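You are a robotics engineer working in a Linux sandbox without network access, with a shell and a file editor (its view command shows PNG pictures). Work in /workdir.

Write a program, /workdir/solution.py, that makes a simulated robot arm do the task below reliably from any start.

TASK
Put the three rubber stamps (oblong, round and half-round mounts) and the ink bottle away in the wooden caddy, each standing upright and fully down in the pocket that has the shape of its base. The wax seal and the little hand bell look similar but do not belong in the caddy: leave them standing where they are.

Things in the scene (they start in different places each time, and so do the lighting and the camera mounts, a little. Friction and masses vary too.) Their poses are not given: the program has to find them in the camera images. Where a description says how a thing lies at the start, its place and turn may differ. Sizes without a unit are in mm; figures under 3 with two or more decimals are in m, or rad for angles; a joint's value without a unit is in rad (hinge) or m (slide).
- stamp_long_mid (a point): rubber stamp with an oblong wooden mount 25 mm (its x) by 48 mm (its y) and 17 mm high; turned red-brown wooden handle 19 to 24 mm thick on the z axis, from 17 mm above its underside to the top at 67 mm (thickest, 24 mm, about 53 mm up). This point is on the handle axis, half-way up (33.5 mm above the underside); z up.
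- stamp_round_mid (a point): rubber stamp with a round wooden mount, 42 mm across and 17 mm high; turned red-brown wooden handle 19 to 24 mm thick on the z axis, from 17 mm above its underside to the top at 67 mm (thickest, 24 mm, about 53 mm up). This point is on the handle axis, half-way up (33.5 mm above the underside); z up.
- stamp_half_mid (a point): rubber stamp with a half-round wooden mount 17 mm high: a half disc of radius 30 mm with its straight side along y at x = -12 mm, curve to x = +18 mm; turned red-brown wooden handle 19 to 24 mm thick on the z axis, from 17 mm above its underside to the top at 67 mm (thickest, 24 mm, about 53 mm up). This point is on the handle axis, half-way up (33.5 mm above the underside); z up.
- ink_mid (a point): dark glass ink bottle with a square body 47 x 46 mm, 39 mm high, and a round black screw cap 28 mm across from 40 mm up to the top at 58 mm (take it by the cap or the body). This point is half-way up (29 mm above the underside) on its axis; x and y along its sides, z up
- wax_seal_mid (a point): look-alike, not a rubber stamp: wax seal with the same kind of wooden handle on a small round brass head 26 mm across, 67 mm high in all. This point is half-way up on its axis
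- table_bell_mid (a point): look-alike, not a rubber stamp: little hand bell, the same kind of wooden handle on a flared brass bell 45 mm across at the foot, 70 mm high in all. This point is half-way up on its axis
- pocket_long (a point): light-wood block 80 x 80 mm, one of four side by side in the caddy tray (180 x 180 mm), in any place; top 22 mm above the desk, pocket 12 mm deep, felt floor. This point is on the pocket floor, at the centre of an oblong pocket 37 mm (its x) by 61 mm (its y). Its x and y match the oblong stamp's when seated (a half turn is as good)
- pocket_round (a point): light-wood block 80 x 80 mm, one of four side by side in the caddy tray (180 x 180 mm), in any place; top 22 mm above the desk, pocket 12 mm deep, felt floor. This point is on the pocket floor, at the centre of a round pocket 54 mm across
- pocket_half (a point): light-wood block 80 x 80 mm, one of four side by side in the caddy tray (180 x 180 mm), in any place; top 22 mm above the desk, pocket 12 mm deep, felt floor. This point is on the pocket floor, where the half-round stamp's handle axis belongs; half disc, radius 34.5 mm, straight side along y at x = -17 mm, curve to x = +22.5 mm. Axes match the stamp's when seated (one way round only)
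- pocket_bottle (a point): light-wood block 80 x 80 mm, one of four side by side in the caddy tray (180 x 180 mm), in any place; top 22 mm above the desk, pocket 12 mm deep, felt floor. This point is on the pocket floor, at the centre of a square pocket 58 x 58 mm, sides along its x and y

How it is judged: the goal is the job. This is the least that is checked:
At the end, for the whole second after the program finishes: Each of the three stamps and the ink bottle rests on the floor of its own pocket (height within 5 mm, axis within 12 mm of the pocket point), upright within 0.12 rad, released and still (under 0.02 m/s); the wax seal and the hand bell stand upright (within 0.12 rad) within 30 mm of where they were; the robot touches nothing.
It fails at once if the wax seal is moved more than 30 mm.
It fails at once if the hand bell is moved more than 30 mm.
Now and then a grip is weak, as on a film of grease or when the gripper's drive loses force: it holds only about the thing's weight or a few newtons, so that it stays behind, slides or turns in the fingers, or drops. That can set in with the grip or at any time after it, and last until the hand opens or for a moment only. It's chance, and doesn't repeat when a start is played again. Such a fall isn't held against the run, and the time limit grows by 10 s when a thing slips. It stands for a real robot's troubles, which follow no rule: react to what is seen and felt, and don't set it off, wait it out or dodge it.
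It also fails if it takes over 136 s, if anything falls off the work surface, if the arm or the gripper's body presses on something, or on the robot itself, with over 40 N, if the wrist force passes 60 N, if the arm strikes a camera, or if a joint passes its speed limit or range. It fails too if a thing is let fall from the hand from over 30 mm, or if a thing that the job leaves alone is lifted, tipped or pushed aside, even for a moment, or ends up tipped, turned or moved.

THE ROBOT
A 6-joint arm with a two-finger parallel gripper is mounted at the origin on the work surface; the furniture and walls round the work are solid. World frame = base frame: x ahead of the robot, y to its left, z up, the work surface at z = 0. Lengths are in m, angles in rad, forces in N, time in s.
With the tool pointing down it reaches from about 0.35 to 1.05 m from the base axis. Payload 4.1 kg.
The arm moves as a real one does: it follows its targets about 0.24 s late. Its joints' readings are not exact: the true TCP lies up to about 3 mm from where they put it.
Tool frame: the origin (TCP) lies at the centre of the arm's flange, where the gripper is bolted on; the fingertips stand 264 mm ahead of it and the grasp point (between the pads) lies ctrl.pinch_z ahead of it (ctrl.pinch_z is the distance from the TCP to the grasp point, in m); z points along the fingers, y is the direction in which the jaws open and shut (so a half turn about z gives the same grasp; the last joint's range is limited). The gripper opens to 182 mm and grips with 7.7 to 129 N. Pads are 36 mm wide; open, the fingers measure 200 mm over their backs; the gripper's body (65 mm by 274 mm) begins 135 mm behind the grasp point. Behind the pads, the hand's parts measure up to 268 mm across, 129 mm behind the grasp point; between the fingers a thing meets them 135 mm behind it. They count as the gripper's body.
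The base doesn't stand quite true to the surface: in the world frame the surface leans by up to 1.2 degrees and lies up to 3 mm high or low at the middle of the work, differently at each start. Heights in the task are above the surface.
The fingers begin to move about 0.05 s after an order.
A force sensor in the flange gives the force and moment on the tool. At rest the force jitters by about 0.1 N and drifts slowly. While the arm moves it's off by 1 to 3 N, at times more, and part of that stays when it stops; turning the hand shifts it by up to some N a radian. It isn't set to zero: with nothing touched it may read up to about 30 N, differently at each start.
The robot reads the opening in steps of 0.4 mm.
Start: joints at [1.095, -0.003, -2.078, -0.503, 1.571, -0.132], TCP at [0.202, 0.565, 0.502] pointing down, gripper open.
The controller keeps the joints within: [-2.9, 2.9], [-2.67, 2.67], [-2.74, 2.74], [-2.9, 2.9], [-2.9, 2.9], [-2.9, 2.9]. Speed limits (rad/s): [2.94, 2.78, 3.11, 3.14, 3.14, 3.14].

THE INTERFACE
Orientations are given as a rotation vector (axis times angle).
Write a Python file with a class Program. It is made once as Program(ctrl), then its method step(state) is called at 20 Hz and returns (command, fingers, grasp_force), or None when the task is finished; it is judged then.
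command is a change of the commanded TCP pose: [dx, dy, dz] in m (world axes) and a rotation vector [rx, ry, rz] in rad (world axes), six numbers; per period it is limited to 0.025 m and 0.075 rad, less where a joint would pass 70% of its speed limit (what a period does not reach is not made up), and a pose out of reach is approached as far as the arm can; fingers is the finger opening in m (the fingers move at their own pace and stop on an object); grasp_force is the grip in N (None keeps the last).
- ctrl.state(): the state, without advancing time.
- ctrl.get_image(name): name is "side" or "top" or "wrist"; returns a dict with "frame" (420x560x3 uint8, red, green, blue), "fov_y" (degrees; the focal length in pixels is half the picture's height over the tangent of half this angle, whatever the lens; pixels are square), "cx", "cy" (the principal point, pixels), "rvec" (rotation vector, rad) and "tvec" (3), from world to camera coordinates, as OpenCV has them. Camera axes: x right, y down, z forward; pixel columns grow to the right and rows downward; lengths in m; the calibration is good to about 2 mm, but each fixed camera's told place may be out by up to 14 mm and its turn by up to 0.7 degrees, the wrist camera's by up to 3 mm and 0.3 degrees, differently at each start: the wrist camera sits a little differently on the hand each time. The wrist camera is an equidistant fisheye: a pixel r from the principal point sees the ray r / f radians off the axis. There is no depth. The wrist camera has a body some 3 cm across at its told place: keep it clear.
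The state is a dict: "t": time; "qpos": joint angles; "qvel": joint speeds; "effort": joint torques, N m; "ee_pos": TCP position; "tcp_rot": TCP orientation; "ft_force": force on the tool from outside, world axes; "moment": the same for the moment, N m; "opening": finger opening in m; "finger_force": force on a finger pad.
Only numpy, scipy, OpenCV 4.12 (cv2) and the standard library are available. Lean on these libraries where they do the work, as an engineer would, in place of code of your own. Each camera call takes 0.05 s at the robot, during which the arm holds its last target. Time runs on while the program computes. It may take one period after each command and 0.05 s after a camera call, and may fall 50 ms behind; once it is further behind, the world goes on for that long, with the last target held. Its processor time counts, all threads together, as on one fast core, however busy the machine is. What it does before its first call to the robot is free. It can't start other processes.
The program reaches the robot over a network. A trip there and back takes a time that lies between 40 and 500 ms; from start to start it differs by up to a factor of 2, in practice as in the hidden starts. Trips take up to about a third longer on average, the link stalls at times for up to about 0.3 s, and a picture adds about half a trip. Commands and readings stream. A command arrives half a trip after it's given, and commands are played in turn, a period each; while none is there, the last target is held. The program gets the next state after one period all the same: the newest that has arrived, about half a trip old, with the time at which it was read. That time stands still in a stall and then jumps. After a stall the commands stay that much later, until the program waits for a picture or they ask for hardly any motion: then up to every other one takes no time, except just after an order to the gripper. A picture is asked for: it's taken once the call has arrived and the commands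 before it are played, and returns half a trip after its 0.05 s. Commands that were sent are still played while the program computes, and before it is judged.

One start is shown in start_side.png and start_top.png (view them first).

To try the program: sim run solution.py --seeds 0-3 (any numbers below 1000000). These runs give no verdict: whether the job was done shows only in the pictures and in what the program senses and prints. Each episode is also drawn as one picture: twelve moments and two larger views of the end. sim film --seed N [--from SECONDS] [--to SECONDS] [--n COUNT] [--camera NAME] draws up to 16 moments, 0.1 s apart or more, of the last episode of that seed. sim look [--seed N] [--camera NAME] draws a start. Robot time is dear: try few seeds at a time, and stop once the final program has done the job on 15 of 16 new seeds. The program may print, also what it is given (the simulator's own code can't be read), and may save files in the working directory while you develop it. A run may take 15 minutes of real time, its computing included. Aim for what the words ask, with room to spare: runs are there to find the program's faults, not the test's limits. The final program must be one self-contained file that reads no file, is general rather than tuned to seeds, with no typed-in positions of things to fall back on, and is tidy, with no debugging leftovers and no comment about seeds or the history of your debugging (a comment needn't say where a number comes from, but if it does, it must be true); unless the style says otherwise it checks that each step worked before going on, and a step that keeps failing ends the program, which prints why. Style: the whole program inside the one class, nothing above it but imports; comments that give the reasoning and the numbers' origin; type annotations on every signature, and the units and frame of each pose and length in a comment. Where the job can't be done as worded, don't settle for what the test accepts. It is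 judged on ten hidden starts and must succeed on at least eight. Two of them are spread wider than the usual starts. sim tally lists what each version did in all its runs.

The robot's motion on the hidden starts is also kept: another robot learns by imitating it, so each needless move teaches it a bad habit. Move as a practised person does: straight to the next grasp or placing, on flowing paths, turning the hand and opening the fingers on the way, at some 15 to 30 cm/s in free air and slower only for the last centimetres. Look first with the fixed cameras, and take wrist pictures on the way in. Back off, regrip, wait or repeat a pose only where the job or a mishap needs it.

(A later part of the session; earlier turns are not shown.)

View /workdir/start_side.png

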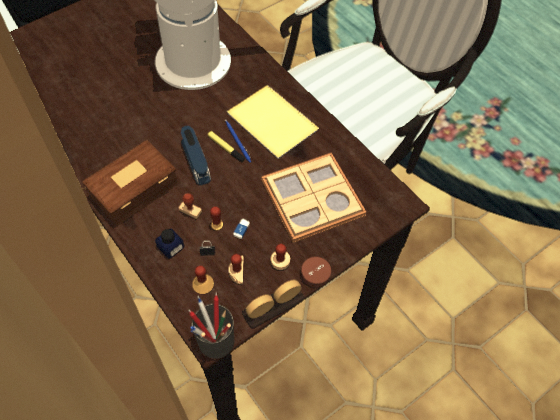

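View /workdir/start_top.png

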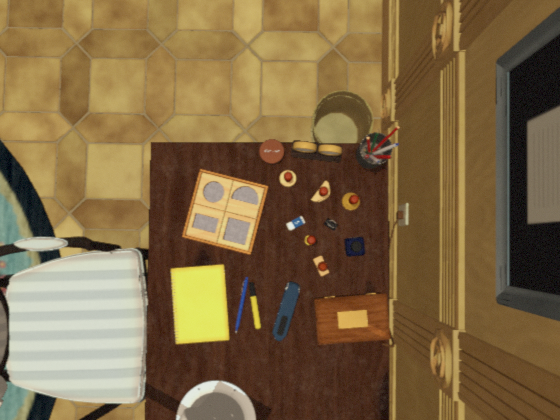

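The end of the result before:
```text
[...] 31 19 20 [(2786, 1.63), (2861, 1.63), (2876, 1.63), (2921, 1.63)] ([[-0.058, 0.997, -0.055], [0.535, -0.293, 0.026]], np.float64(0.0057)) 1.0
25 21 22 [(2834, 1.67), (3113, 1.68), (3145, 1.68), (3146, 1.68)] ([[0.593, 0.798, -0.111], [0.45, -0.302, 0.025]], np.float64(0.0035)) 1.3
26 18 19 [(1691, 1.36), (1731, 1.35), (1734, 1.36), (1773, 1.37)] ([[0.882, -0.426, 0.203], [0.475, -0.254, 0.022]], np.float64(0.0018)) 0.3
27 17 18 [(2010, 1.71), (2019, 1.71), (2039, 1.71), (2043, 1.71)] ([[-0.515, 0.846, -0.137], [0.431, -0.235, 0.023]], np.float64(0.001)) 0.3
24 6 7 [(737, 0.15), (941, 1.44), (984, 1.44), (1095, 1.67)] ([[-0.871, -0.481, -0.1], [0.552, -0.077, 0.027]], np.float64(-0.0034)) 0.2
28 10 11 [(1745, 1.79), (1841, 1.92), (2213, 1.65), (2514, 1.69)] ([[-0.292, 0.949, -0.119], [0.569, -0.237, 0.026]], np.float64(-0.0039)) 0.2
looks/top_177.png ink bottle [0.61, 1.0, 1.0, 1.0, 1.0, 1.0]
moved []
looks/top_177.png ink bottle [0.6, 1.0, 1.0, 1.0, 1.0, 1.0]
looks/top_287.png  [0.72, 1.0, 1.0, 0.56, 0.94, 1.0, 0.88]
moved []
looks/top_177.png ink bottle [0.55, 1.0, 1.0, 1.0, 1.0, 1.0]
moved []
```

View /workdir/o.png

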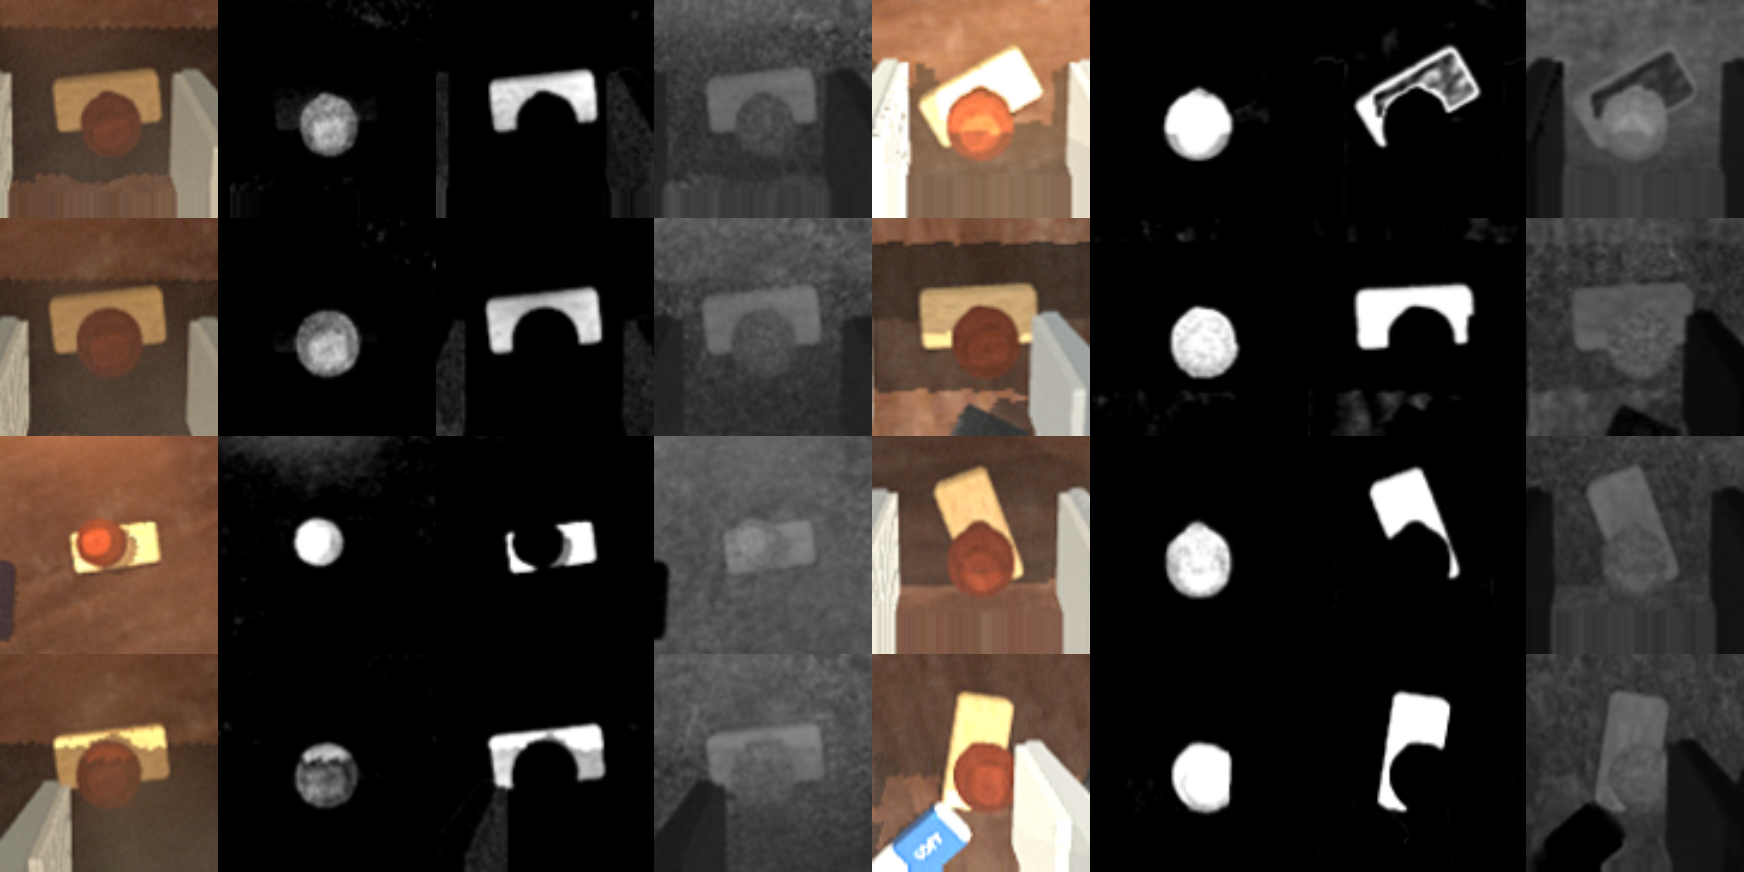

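```bash
cd /workdir && wc -l solution.py && awk 'length>120' solution.py | wc -l && cat solution.py | sed -n 1,420p
```

```bash
cd /workdir && sed -n 420,840p solution.py
```

```bash
cd /workdir && sed -n 840,1300p solution.py
```

```text
1255 solution.py
0
from collections.abc import Callable, Generator
from dataclasses import dataclass, field, replace
from itertools import combinations, product
from typing import Any

import cv2
import numpy as np
from scipy.ndimage import gaussian_filter1d
from scipy.optimize import linear_sum_assignment
from scipy.spatial.distance import cdist, pdist
from scipy.spatial.transform import Rotation


class Program:
    """Puts the three stamps and the ink bottle into their pockets in the caddy.

    The top camera finds and names everything. Wrist pictures taken on the way refine that:
    each thing is a few convex solids whose outlines are fitted to colour edges, and one Kalman
    filter holds the things' places, the lean of the desk and the errors of the camera mounts.
    A thing that slips or will not go in is found again, stood up if it fell over, and retaken.

    Units are m, rad, s and N. Positions are in the world frame unless a comment says otherwise.
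    A "pose" is a 4x4 matrix. A thing's own frame has its origin on its axis at its underside,
    z up the axis. The "tip frame" has the tool's axes and its origin between the fingertips.
    A "spot" is world [x, y, yaw] on the desk. A "hand pose" is [x, y, z, yaw, pitch]: the tip
    frame's origin, the heading of its x axis, and a tilt about the jaw axis (0 points down).
    """

    @dataclass(eq=False)
    class Solid:
        """A convex part of one colour."""
        points: np.ndarray                  # m, in its thing's frame; the part is their convex hull
        colour: str                         # key of the colour map that shows it
        hollow: bool = False                # a pocket: what shows is the floor seen through the rim

    @dataclass(eq=False)
    class Thing:
        """Something on the desk and what is known of it."""
        name: str
        solids: list["Program.Solid"]       # the part that is gripped comes first
        slot: slice                         # where its spot lies in the filter's state
        period: float                       # rad of yaw after which it looks the same; 0 if round
        rest: float = 0.0                   # m, its underside above the desk
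        seat: np.ndarray | None = None      # its pocket: [x (m), y (m), yaw] in the caddy's frame
        held: np.ndarray | None = None      # its pose in the tip frame while it is gripped
        fallen: np.ndarray | None = None    # its world pose while it is not upright
        lost_at: np.ndarray | None = None   # world x, y (m) at which to look for it, if it is lost
        mishaps: int = 0

    @dataclass(eq=False)
    class View:
        """One picture with its told calibration."""
        camera: str
        pose: np.ndarray                    # camera frame to world
        matrix: np.ndarray                  # 3x3 camera matrix, pixels
        opening: float                      # m, finger opening when it was taken
        maps: dict[str, np.ndarray] = field(default_factory=dict)       # colour name -> image of 0..1

    class Failure(Exception):
        """A step that cannot be completed; the message says why."""

    class Mishap(Exception):
        """Something went wrong with a thing, so that it has to be found and taken again."""

        def __init__(self, thing: "Program.Thing", reason: str, site: np.ndarray | None = None) -> None:
            super().__init__(f"the {thing.name} {reason}")
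            self.thing = thing
            self.site = site                # world x, y (m) at which it left the hand, if it did

    Script = Generator[None, None, Any]     # a routine that yields once per control period

    # Layout of the filter's state. A camera's error is a shift (m) and a turn (rad) in its own
    # frame; SHOT is the same for the latest picture alone; DESK is the surface's world z (m) at
    # the caddy and its slopes along world x and y. The things' spots follow.
    CAMERAS = {"wrist": slice(0, 6), "top": slice(6, 12)}
    SHOT = slice(12, 18)
    DESK = slice(18, 21)

    PERIOD = 0.05           # s, control period (given)
    TIPS = 0.264            # m, fingertips ahead of the flange along tool z (given)
    RIM = 0.022             # m, top of the pocket blocks above the desk (given)
    FLOOR = 0.010           # m, pocket floors above the desk (given: 12 mm below the rim)
    SPACING = 0.0823        # m, between block centres (fitted to wrist pictures)
    WALL_Y = -0.50          # m, world y that the hand keeps left of; the wall triangulates to -0.55
    INNER = 0.415           # m from the base axis; at the desk the upright hand gets in to 0.405
    HAND_ROW = 268          # wrist picture row below which the gripper's body hides the scene
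    LAG = 5                 # periods by which a picture shows the arm behind its commands (measured)
    OPEN = 0.052            # m, opening that leaves 12 mm or more on each side of a knob or the cap
    GRIP = 16.0             # N, about twice the gripper's least: firm enough for all four, and gentle
    SPEED = 0.28            # m/s in free air, within the 0.15 to 0.3 asked for
    ACCELERATION = 0.7      # m/s2, along and across the path
    TURN_RATE = 1.3         # rad/s, under the 1.5 that commands may ask for
    CLEAR = 0.095           # m above the desk: 18 mm over a stamp standing in its pocket
    TRIES = 8               # mishaps with one thing after which the program gives up

    # ------------------------------------------------------------------ interface

    def __init__(self, ctrl: Any) -> None:
        self.ctrl = ctrl
        self.build_models()
        self.state = ctrl.state()
        self.sent = self.frame(self.state["ee_pos"], self.state["tcp_rot"])     # flange target, world
        tips = self.felt_frame()
        self.hand = np.r_[tips[:3, 3], np.arctan2(tips[1, 0], tips[0, 0]), 0]   # commanded hand pose
        self.opening, self.force = self.OPEN, self.GRIP                         # m and N, commanded
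        self.load = None                    # the thing in the hand
        self.width = 0.0                    # m, the opening at which it was gripped
        self.unchecked = None               # the thing just let go, until it is seen in its pocket
        self.todo = []                      # the things not yet seen in their pockets
        self.overview = None                # the top picture, and in its pixels:
        self.pen_cup = self.clutter = self.bare = None      # the cup, other things' outlines, free places
        self.tips_in_camera = None          # pose of the tip frame in the wrist camera's told frame
        self.fingers_seen = False           # whether the fingers' outlines have fixed that camera's mount
        self.fallen_views = []              # the pictures in which a fallen thing was found
        self.script = self.work()

    def step(self, state: dict) -> tuple[np.ndarray, float, float] | None:
        """One control period: run the script to its next hand pose and send the change."""
        self.state = state
        try:
            next(self.script)
        except StopIteration:
            return None
        except self.Failure as failure:
            print(f"Stopped: {failure}.")
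            return None
        flange = self.hand_frame(self.hand) @ self.frame([0, 0, -self.TIPS])
        turn = Rotation.from_matrix(flange[:3, :3] @ self.sent[:3, :3].T).as_rotvec()
        command, self.sent = np.r_[flange[:3, 3] - self.sent[:3, 3], turn], flange
        return command, self.opening, self.force

    # -------------------------------------------------------------------- the job

    def work(self) -> Script:
        """The whole job."""
        # The arm is still at rest, so this picture's calibration gives the camera's told mount.
        self.tips_in_camera = np.linalg.inv(self.picture().pose) @ self.felt_frame()
        self.survey(self.picture("top"))
        self.todo = [thing for thing in self.things.values() if thing.seat is not None]
        while self.todo:
            try:
                yield from self.next_task()
            except self.Mishap as mishap:
                self.count(mishap)
                mishap.thing.lost_at = self.pose_of(mishap.thing)[:2, 3] if mishap.site is None else mishap.site
        print("All four things are in their pockets.")

    def count(self, mishap: "Program.Mishap") -> None:
        """Report a mishap, and give up if its thing has had too many."""
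        mishap.thing.mishaps += 1
        if mishap.thing.mishaps >= self.TRIES:
            raise self.Failure(f"{mishap}, after {self.TRIES} tries")
        print(f"{self.state['t']:.1f} s: {mishap}.")

    def next_task(self) -> Script:
        """Do what is most pressing: the aftermath of a mishap, else the next thing."""
        waiting = [thing for thing in self.todo if thing is not self.unchecked]
        if not waiting:                                     # rise 75 mm, clear of the last knob
            plan = self.line(self.hand + [0, 0, 0.075, 0, 0])
            yield from self.follow(plan, looks=self.leaving(plan))
            return
        # Nearest the caddy first: fewer things then stand under the later carries.
        thing = min(waiting, key=lambda t: (t.lost_at is None, -t.mishaps,
                                            np.linalg.norm(self.mean[t.slot][:2] - self.desk_origin)))
        if self.load is not None:
            yield from self.back_out(self.load)
        elif thing.lost_at is not None:
            yield from self.find(thing)
        elif thing.fallen is not None:
            yield from self.stand_up(thing)
        elif self.is_seated(thing):
            self.todo.remove(thing)
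        else:
            taking, placing, pitch = self.choose_turns(thing)
            yield from self.pick(thing, taking, pitch)
            yield from self.place(thing, placing, pitch)

    def grip_height(self, thing: "Program.Thing") -> float:
        """Fingertips above the thing's underside (m): well down a handle, 5 mm over the bottle's body."""
        return 0.044 if thing is self.bottle else 0.030

    def pick(self, thing: "Program.Thing", yaw: float, pitch: float) -> Script:
        """Go to a standing thing and grip its handle or cap, with the hand at `yaw` and `pitch` (rad)."""
        def aim() -> np.ndarray:
            """Hand pose for the grip, as the thing is now believed to stand."""
            return np.r_[self.apply(self.pose_of(thing), np.array([0, 0, self.grip_height(thing)])), yaw, pitch]

        def look_about() -> None:
            """On passing the caddy: learn the top camera's error, which moves every place."""
            view = self.picture()
            if not self.track(view, self.caddy):
                raise self.Mishap(thing, "cannot be aimed at, as the wrist camera misses the caddy")
            for other in self.things.values():
                self.track(view, other)
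            if pitch == 0 and np.hypot(*aim()[:2]) < self.INNER - 0.012:
                raise self.Mishap(thing, "proves to stand too near the base for the upright hand")

        def look_close() -> None:
            """On the way down: see exactly where the thing stands."""
            view = self.picture()
            self.fingers_seen = self.fingers_seen or self.track(view, None)
            self.track(view, self.caddy)
            # After a mishap it has just been found from a better viewpoint, which is good enough.
            if not self.track(view, thing, whole=False) and not thing.mishaps:
                raise self.Mishap(thing, "is not seen where it should stand")

        # Until the wrist camera has seen the caddy, all places may be out by the top camera's
        # 3 cm. The first path is bowed outward, over the caddy and clear of the arm's inner reach,
        # and comes in higher, to leave room for the correction.
        first = self.cov[self.caddy.slot, self.caddy.slot][0, 0] > 0.005 ** 2
        plan = self.route(aim(), self.desk_z(aim()) + self.CLEAR + 0.008 + 0.03 * first, bend=0.07 * first)
        # The fingers hide the thing until they are within about 10 mm of being over it.
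        over = int(np.argmax(np.linalg.norm(plan[:, :2] - plan[-1, :2], axis=1) < 0.010))
        looks = {min(over + self.LAG, len(plan) - 3): look_close} | self.leaving(plan)
        if first:
            passing = int(np.argmin(np.linalg.norm(plan[:, :2] - self.desk_origin, axis=1)))
            looks[min(passing + self.LAG + 3, over)] = look_about
        self.opening = self.OPEN
        if (yield from self.follow(plan, aim, looks, feel=0.05)) is not None:
            raise self.Mishap(thing, "was met too soon by the fingers")
        yield from self.grip(thing)

    def grip(self, thing: "Program.Thing") -> Script:
        """Close on the standing thing between the fingers, and see how it is held."""
        yield from self.close(thing, 0.028 if thing is self.bottle else 0.024, self.GRIP)
        # Closing centres the thing in the jaws and may turn it (m, m, rad).
        self.cov[thing.slot, thing.slot] += np.diag([0.0015, 0.0015, 0.1]) ** 2
        view = self.picture()
        self.track(view, thing, reach=0.003, whole=False)
        thing.held, self.load = np.linalg.inv(self.hand_in(view)) @ self.pose_of(thing), thing

    def lift(self, thing: "Program.Thing", plan: np.ndarray) -> Script:
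        """Play the upright start of a carry. If the grip fades, grip anew and return False."""
        start = self.hand
        for hand in plan:
            if self.state["finger_force"] < 0.75 * self.force:
                self.count(self.Mishap(thing, "is gripped too weakly"))
                yield from self.follow(self.line(start))
                yield from self.release()
                yield from self.grip(thing)
                return False
            self.hand = hand
            yield
        return True

    def place(self, thing: "Program.Thing", yaw: float, pitch: float) -> Script:
        """Carry the gripped thing into its pocket, with the hand at about `yaw` and at `pitch` (rad)."""
        def aim(above: float = 0.0) -> np.ndarray:
            """Hand pose that has the thing square over its pocket, `above` m off the floor."""
            seat = self.seat_spot(thing)
            # On the short way down the elbow may stick and swing the hand 4 mm outward; split that.
            seat[:2] *= 1 - 0.0018 / np.hypot(*seat[:2])
            heading = (self.hand_frame(np.r_[0, 0, 0, yaw, pitch]) @ thing.held)[:2, 0]
            turn = self.wrap(seat[2] - np.arctan2(heading[1], heading[0]), thing.period) if thing.period else 0.0
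            underside = (self.hand_frame(np.r_[0, 0, 0, yaw + turn, pitch]) @ thing.held)[:3, 3]
            return np.r_[self.standing(seat, self.FLOOR + above)[:3, 3] - underside, yaw + turn, pitch]

        hover = self.RIM - self.FLOOR + 0.012               # m over the pocket's floor: 12 mm over its rim
        while True:
            plan = self.route(aim(hover), self.desk_z(aim()) + self.CLEAR + self.grip_height(thing), arrival=0.08)
            if (yield from self.lift(thing, plan[:self.LAG])):
                break
        met = yield from self.follow(plan[self.LAG:], feel=0.03, wait=False)
        if met is None:
            # Joint friction leaves the hand up to 6 mm short for as long as the commands run on,
            # more than a pocket's play. The moment's rest for this picture lets it catch up.
            view = self.picture()
            self.track(view, self.caddy, reach=0.005)
            if self.check_hold(view, thing):
                yield from self.follow(self.line(aim(hover)), wait=False)
            for _ in range(12):
                if np.linalg.norm(self.felt_frame()[:2, 3] - self.hand[:2]) < 0.003:
                    break
                yield
            met = yield from self.follow(self.line(aim(), 0.06, arrival=0.02), feel=0.04)
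        # A touch within 5 mm of the floor is the floor; the rim is 12 mm above it.
        if met is not None and self.hand[2] - aim()[2] > 0.005:
            raise self.Mishap(thing, "does not go down into its pocket")
        yield from self.release()
        self.forget(thing.slot, self.seat_spot(thing), [0.003, 0.003, 0.1])
        thing.rest, self.unchecked = self.FLOOR, thing

    def check_hold(self, view: "Program.View", thing: "Program.Thing") -> bool:
        """See whether the gripped thing has slid or turned in the fingers; if so, note how."""
        hand = self.hand_in(view)
        # A handle can slide 20 mm down the pads, or be pushed 12 mm up them.
        slid = max((hand @ self.frame([0, 0, slide]) @ thing.held for slide in np.arange(-0.012, 0.021, 0.002)),
                   key=lambda pose: self.evidence(view, thing.solids[:1], pose))
        pose, quality = self.refit([view], thing, slid, np.array([0.0005, 0.0005, 0.004, 0.02, 0.02, 0.1]))
        change = np.linalg.inv(hand @ thing.held) @ pose
        twist = abs(np.arctan2(change[1, 0], change[0, 0])) if thing.period else 0.0
        # One view tells a slide only to some 5 mm and a twist to 0.1 rad; less is left alone.
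        moved = quality > 0.6 and (abs(change[2, 3]) > 0.005 or twist > 0.1)
        if moved:
            thing.held = np.linalg.inv(hand) @ pose
        return moved

    def leaving(self, plan: np.ndarray) -> dict[int, Callable[[], None]]:
        """The look that checks the last placing, keyed by when the plan has lifted the fingers off."""
        def check() -> None:
            thing, self.unchecked = self.unchecked, None
            view = self.picture()
            self.track(view, self.caddy)
            if not (self.track(view, thing, reach=0.006) and self.is_seated(thing)):
                raise self.Mishap(thing, "is not seen down in its pocket")
            self.todo.remove(thing)

        if self.unchecked is None:
            return {}
        return {min(int(np.argmax(plan[:, 2] > self.hand[2] + 0.025)) + self.LAG - 1, len(plan) - 1): check}

    def is_seated(self, thing: "Program.Thing") -> bool:
        """Whether the thing, as now believed, stands on the floor of its own pocket."""
        error = self.mean[thing.slot] - self.seat_spot(thing)
        # The pockets allow about 6 mm and 0.3 rad of play (given sizes); the rest is for the fit's error.
        return bool(thing.rest == self.FLOOR and np.hypot(*error[:2]) < 0.009
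                    and (not thing.period or abs(self.wrap(error[2], thing.period)) < 0.35))

    # ------------------------------------------------------------------- recovery

    def back_out(self, thing: "Program.Thing") -> Script:
        """Lift a thing that would not go in, and stand it on the desk to be taken afresh."""
        yield from self.follow(self.line(self.hand + [0, 0, 0.03, 0, 0]))
        self.check_hold(self.picture(), thing)
        yield from self.put_down(thing, self.hand[4])

    def find(self, thing: "Program.Thing") -> Script:
        """Find a lost thing again, however it has come to rest."""
        site, thing.fallen, self.opening = thing.lost_at, None, self.OPEN
        above = max(self.hand[2], self.desk_z(site) + self.CLEAR)
        yield from self.follow(self.line(np.r_[self.hand[:2], above, self.hand[3:]]))
        # Mostly it has just stayed behind, or stands where it was put down.
        self.cov[thing.slot, thing.slot] += np.diag([0.005, 0.005, 0.2]) ** 2
        if thing.mishaps < 3 and thing.rest == 0 and self.track(self.picture(), thing, reach=0.012):
            thing.lost_at = None
            return

        # Otherwise take two pictures from above the pens, far enough apart to give its height.
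        around = np.linspace(0, 2 * np.pi, 16, endpoint=False)
        for distance in (0.12, 0.2, 0.28):
            hands = np.array([[site[0] + distance * np.cos(a), site[1] + distance * np.sin(a),
                               self.desk_z(site) + 0.2, self.hand[3] + turn, 0]
                              for a in around for turn in np.arange(-4, 5) * np.pi / 6])
            # The camera sees what lies ahead along tool x; the gripper's body hides the rest.
            ahead = np.sum((site - hands[:, :2]) * np.c_[np.cos(hands[:, 3]), np.sin(hands[:, 3])], axis=1)
            cost = self.crowding(thing, hands) + 100 * np.maximum(0.75 * distance - ahead, 0)
            views = []
            for keep_off in (0.0, 0.12):
                way = np.linalg.norm(hands[:, :2] - self.hand[:2], axis=1)
                goal = hands[np.argmin(cost + way + np.abs(hands[:, 3] - self.hand[3])
                                       + 100 * np.maximum(keep_off - way, 0))]
                yield from self.follow(self.route(goal, goal[2], arrival=0.1))
                views.append(self.picture_of_fallen())
                self.track(views[-1], self.caddy)
            pose = self.search(views, thing)
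            if pose is not None:
                break
        else:
            raise self.Failure(f"the {thing.name} cannot be found again")
        thing.lost_at = None
        if pose[2, 2] < np.cos(0.12):
            thing.fallen, self.fallen_views = pose, views
            return
        # Upright, it stands on the desk, on the caddy's blocks, in a pocket, or on something else.
        height = pose[2, 3] - self.desk_z(pose[:2, 3])
        levels = np.array([self.FLOOR, self.RIM] if self.off_caddy(pose[:3, 3]) < 0 else [0.0, max(height, 0.012)])
        thing.rest = levels[np.argmin(np.abs(levels - height))]
        self.forget(thing.slot, np.r_[pose[:2, 3], np.arctan2(pose[1, 0], pose[0, 0])], [0.003, 0.003, 0.1])
        self.track(views[-1], thing, reach=0.005)

    def search(self, views: list["Program.View"], thing: "Program.Thing") -> np.ndarray | None:
        """World pose of a thing in any attitude from two wrist views, or None if it is not in both."""
        # Its blob: a handle's centre is 46 mm up the axis, that of the bottle's glass 20 mm.
        colour, size, centre = ("glass", 0.055, 0.020) if thing is self.bottle else ("red", 0.03, 0.046)
        rays = []
        for view in views:
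            unexplained = cv2.dilate(self.cover(view), np.ones((5, 5))) < -0.5
            scale = view.matrix[0, 0] / view.pose[2, 3]     # pixels per m on the desk
            pixels = self.peaks(view.maps[colour] * unexplained, size * scale, 12, least=0.12)
            rays.append(list(zip(self.on_desk(view, pixels, 0.0), self.on_desk(view, pixels, 0.1))))
        # Each ray is its world x, y (m) at the desk and 0.1 m up; a blob lies where two come together.
        middles = []
        for (low_a, high_a), (low_b, high_b) in product(*rays):
            gap, closing = low_a - low_b, (high_a - low_a) - (high_b - low_b)
            share = np.clip(-gap @ closing / (closing @ closing), 0.1, 0.8)
            if np.linalg.norm(gap + share * closing) < 0.01:
                xy = (low_a + low_b + share * (high_a - low_a + high_b - low_b)) / 2
                middles.append(np.r_[xy, self.desk_z(xy) + 0.1 * share])
        middles.sort(key=lambda middle: np.linalg.norm(middle[:2] - thing.lost_at))

        # The caddy is wooden too, so there that colour counts neither for a mount nor against it.
        fair = [replace(view, maps=view.maps | {"wood": np.where(self.caddy_mask(view), 0.4, view.maps["wood"])})
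                for view in views]

        def score(pose: np.ndarray) -> float:
            return sum(self.evidence(view, thing.solids, pose) for view in fair)

        # Attitudes about 0.4 rad apart are scored by colour, and the best are fitted to edges.
        attitudes = Rotation.from_euler("ZYZ", [
            (heading, tilt, spin) for tilt, count in ((0, 1), (0.35, 7), (0.8, 12), (1.25, 16), (1.7, 18), (2.15, 14))
            for heading in np.linspace(0, 2 * np.pi, count, endpoint=False)
            for spin in np.arange(0, max(thing.period, 0.1), np.pi / (4 if tilt else 8))]).as_rotvec()
        found = []
        for middle in middles[:4]:
            guesses = [self.frame(middle, turn) @ self.frame([0, 0, -centre]) for turn in attitudes]
            for guess in sorted(guesses, key=score)[-8:]:
                pose, quality = self.refit(views, thing, guess, np.array([0.01, 0.01, 0.01, 0.4, 0.4, 0.4]))
                # It lies on the desk, or at most as high as the caddy's blocks.
                if quality > 0.45 and score(pose) > 0 and -0.012 < self.ground_gap(thing, pose) < 0.03:
                    found.append((quality * score(pose), pose))
        return max(found, key=lambda fit: fit[0], default=(0, None))[1]

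    def off_caddy(self, point: np.ndarray) -> float:
        """How far (m) a world point lies outside the caddy's 180 mm square; negative over it."""
        return np.abs(self.apply(np.linalg.inv(self.pose_of(self.caddy)), point)[:2]).max() - 0.09

    def ground_gap(self, thing: "Program.Thing", pose: np.ndarray) -> float:
        """Height (m) above the desk of a thing's lowest point, at a world pose."""
        return min(self.apply(pose, solid.points)[:, 2].min() for solid in thing.solids) - self.desk_z(pose[:2, 3])
```

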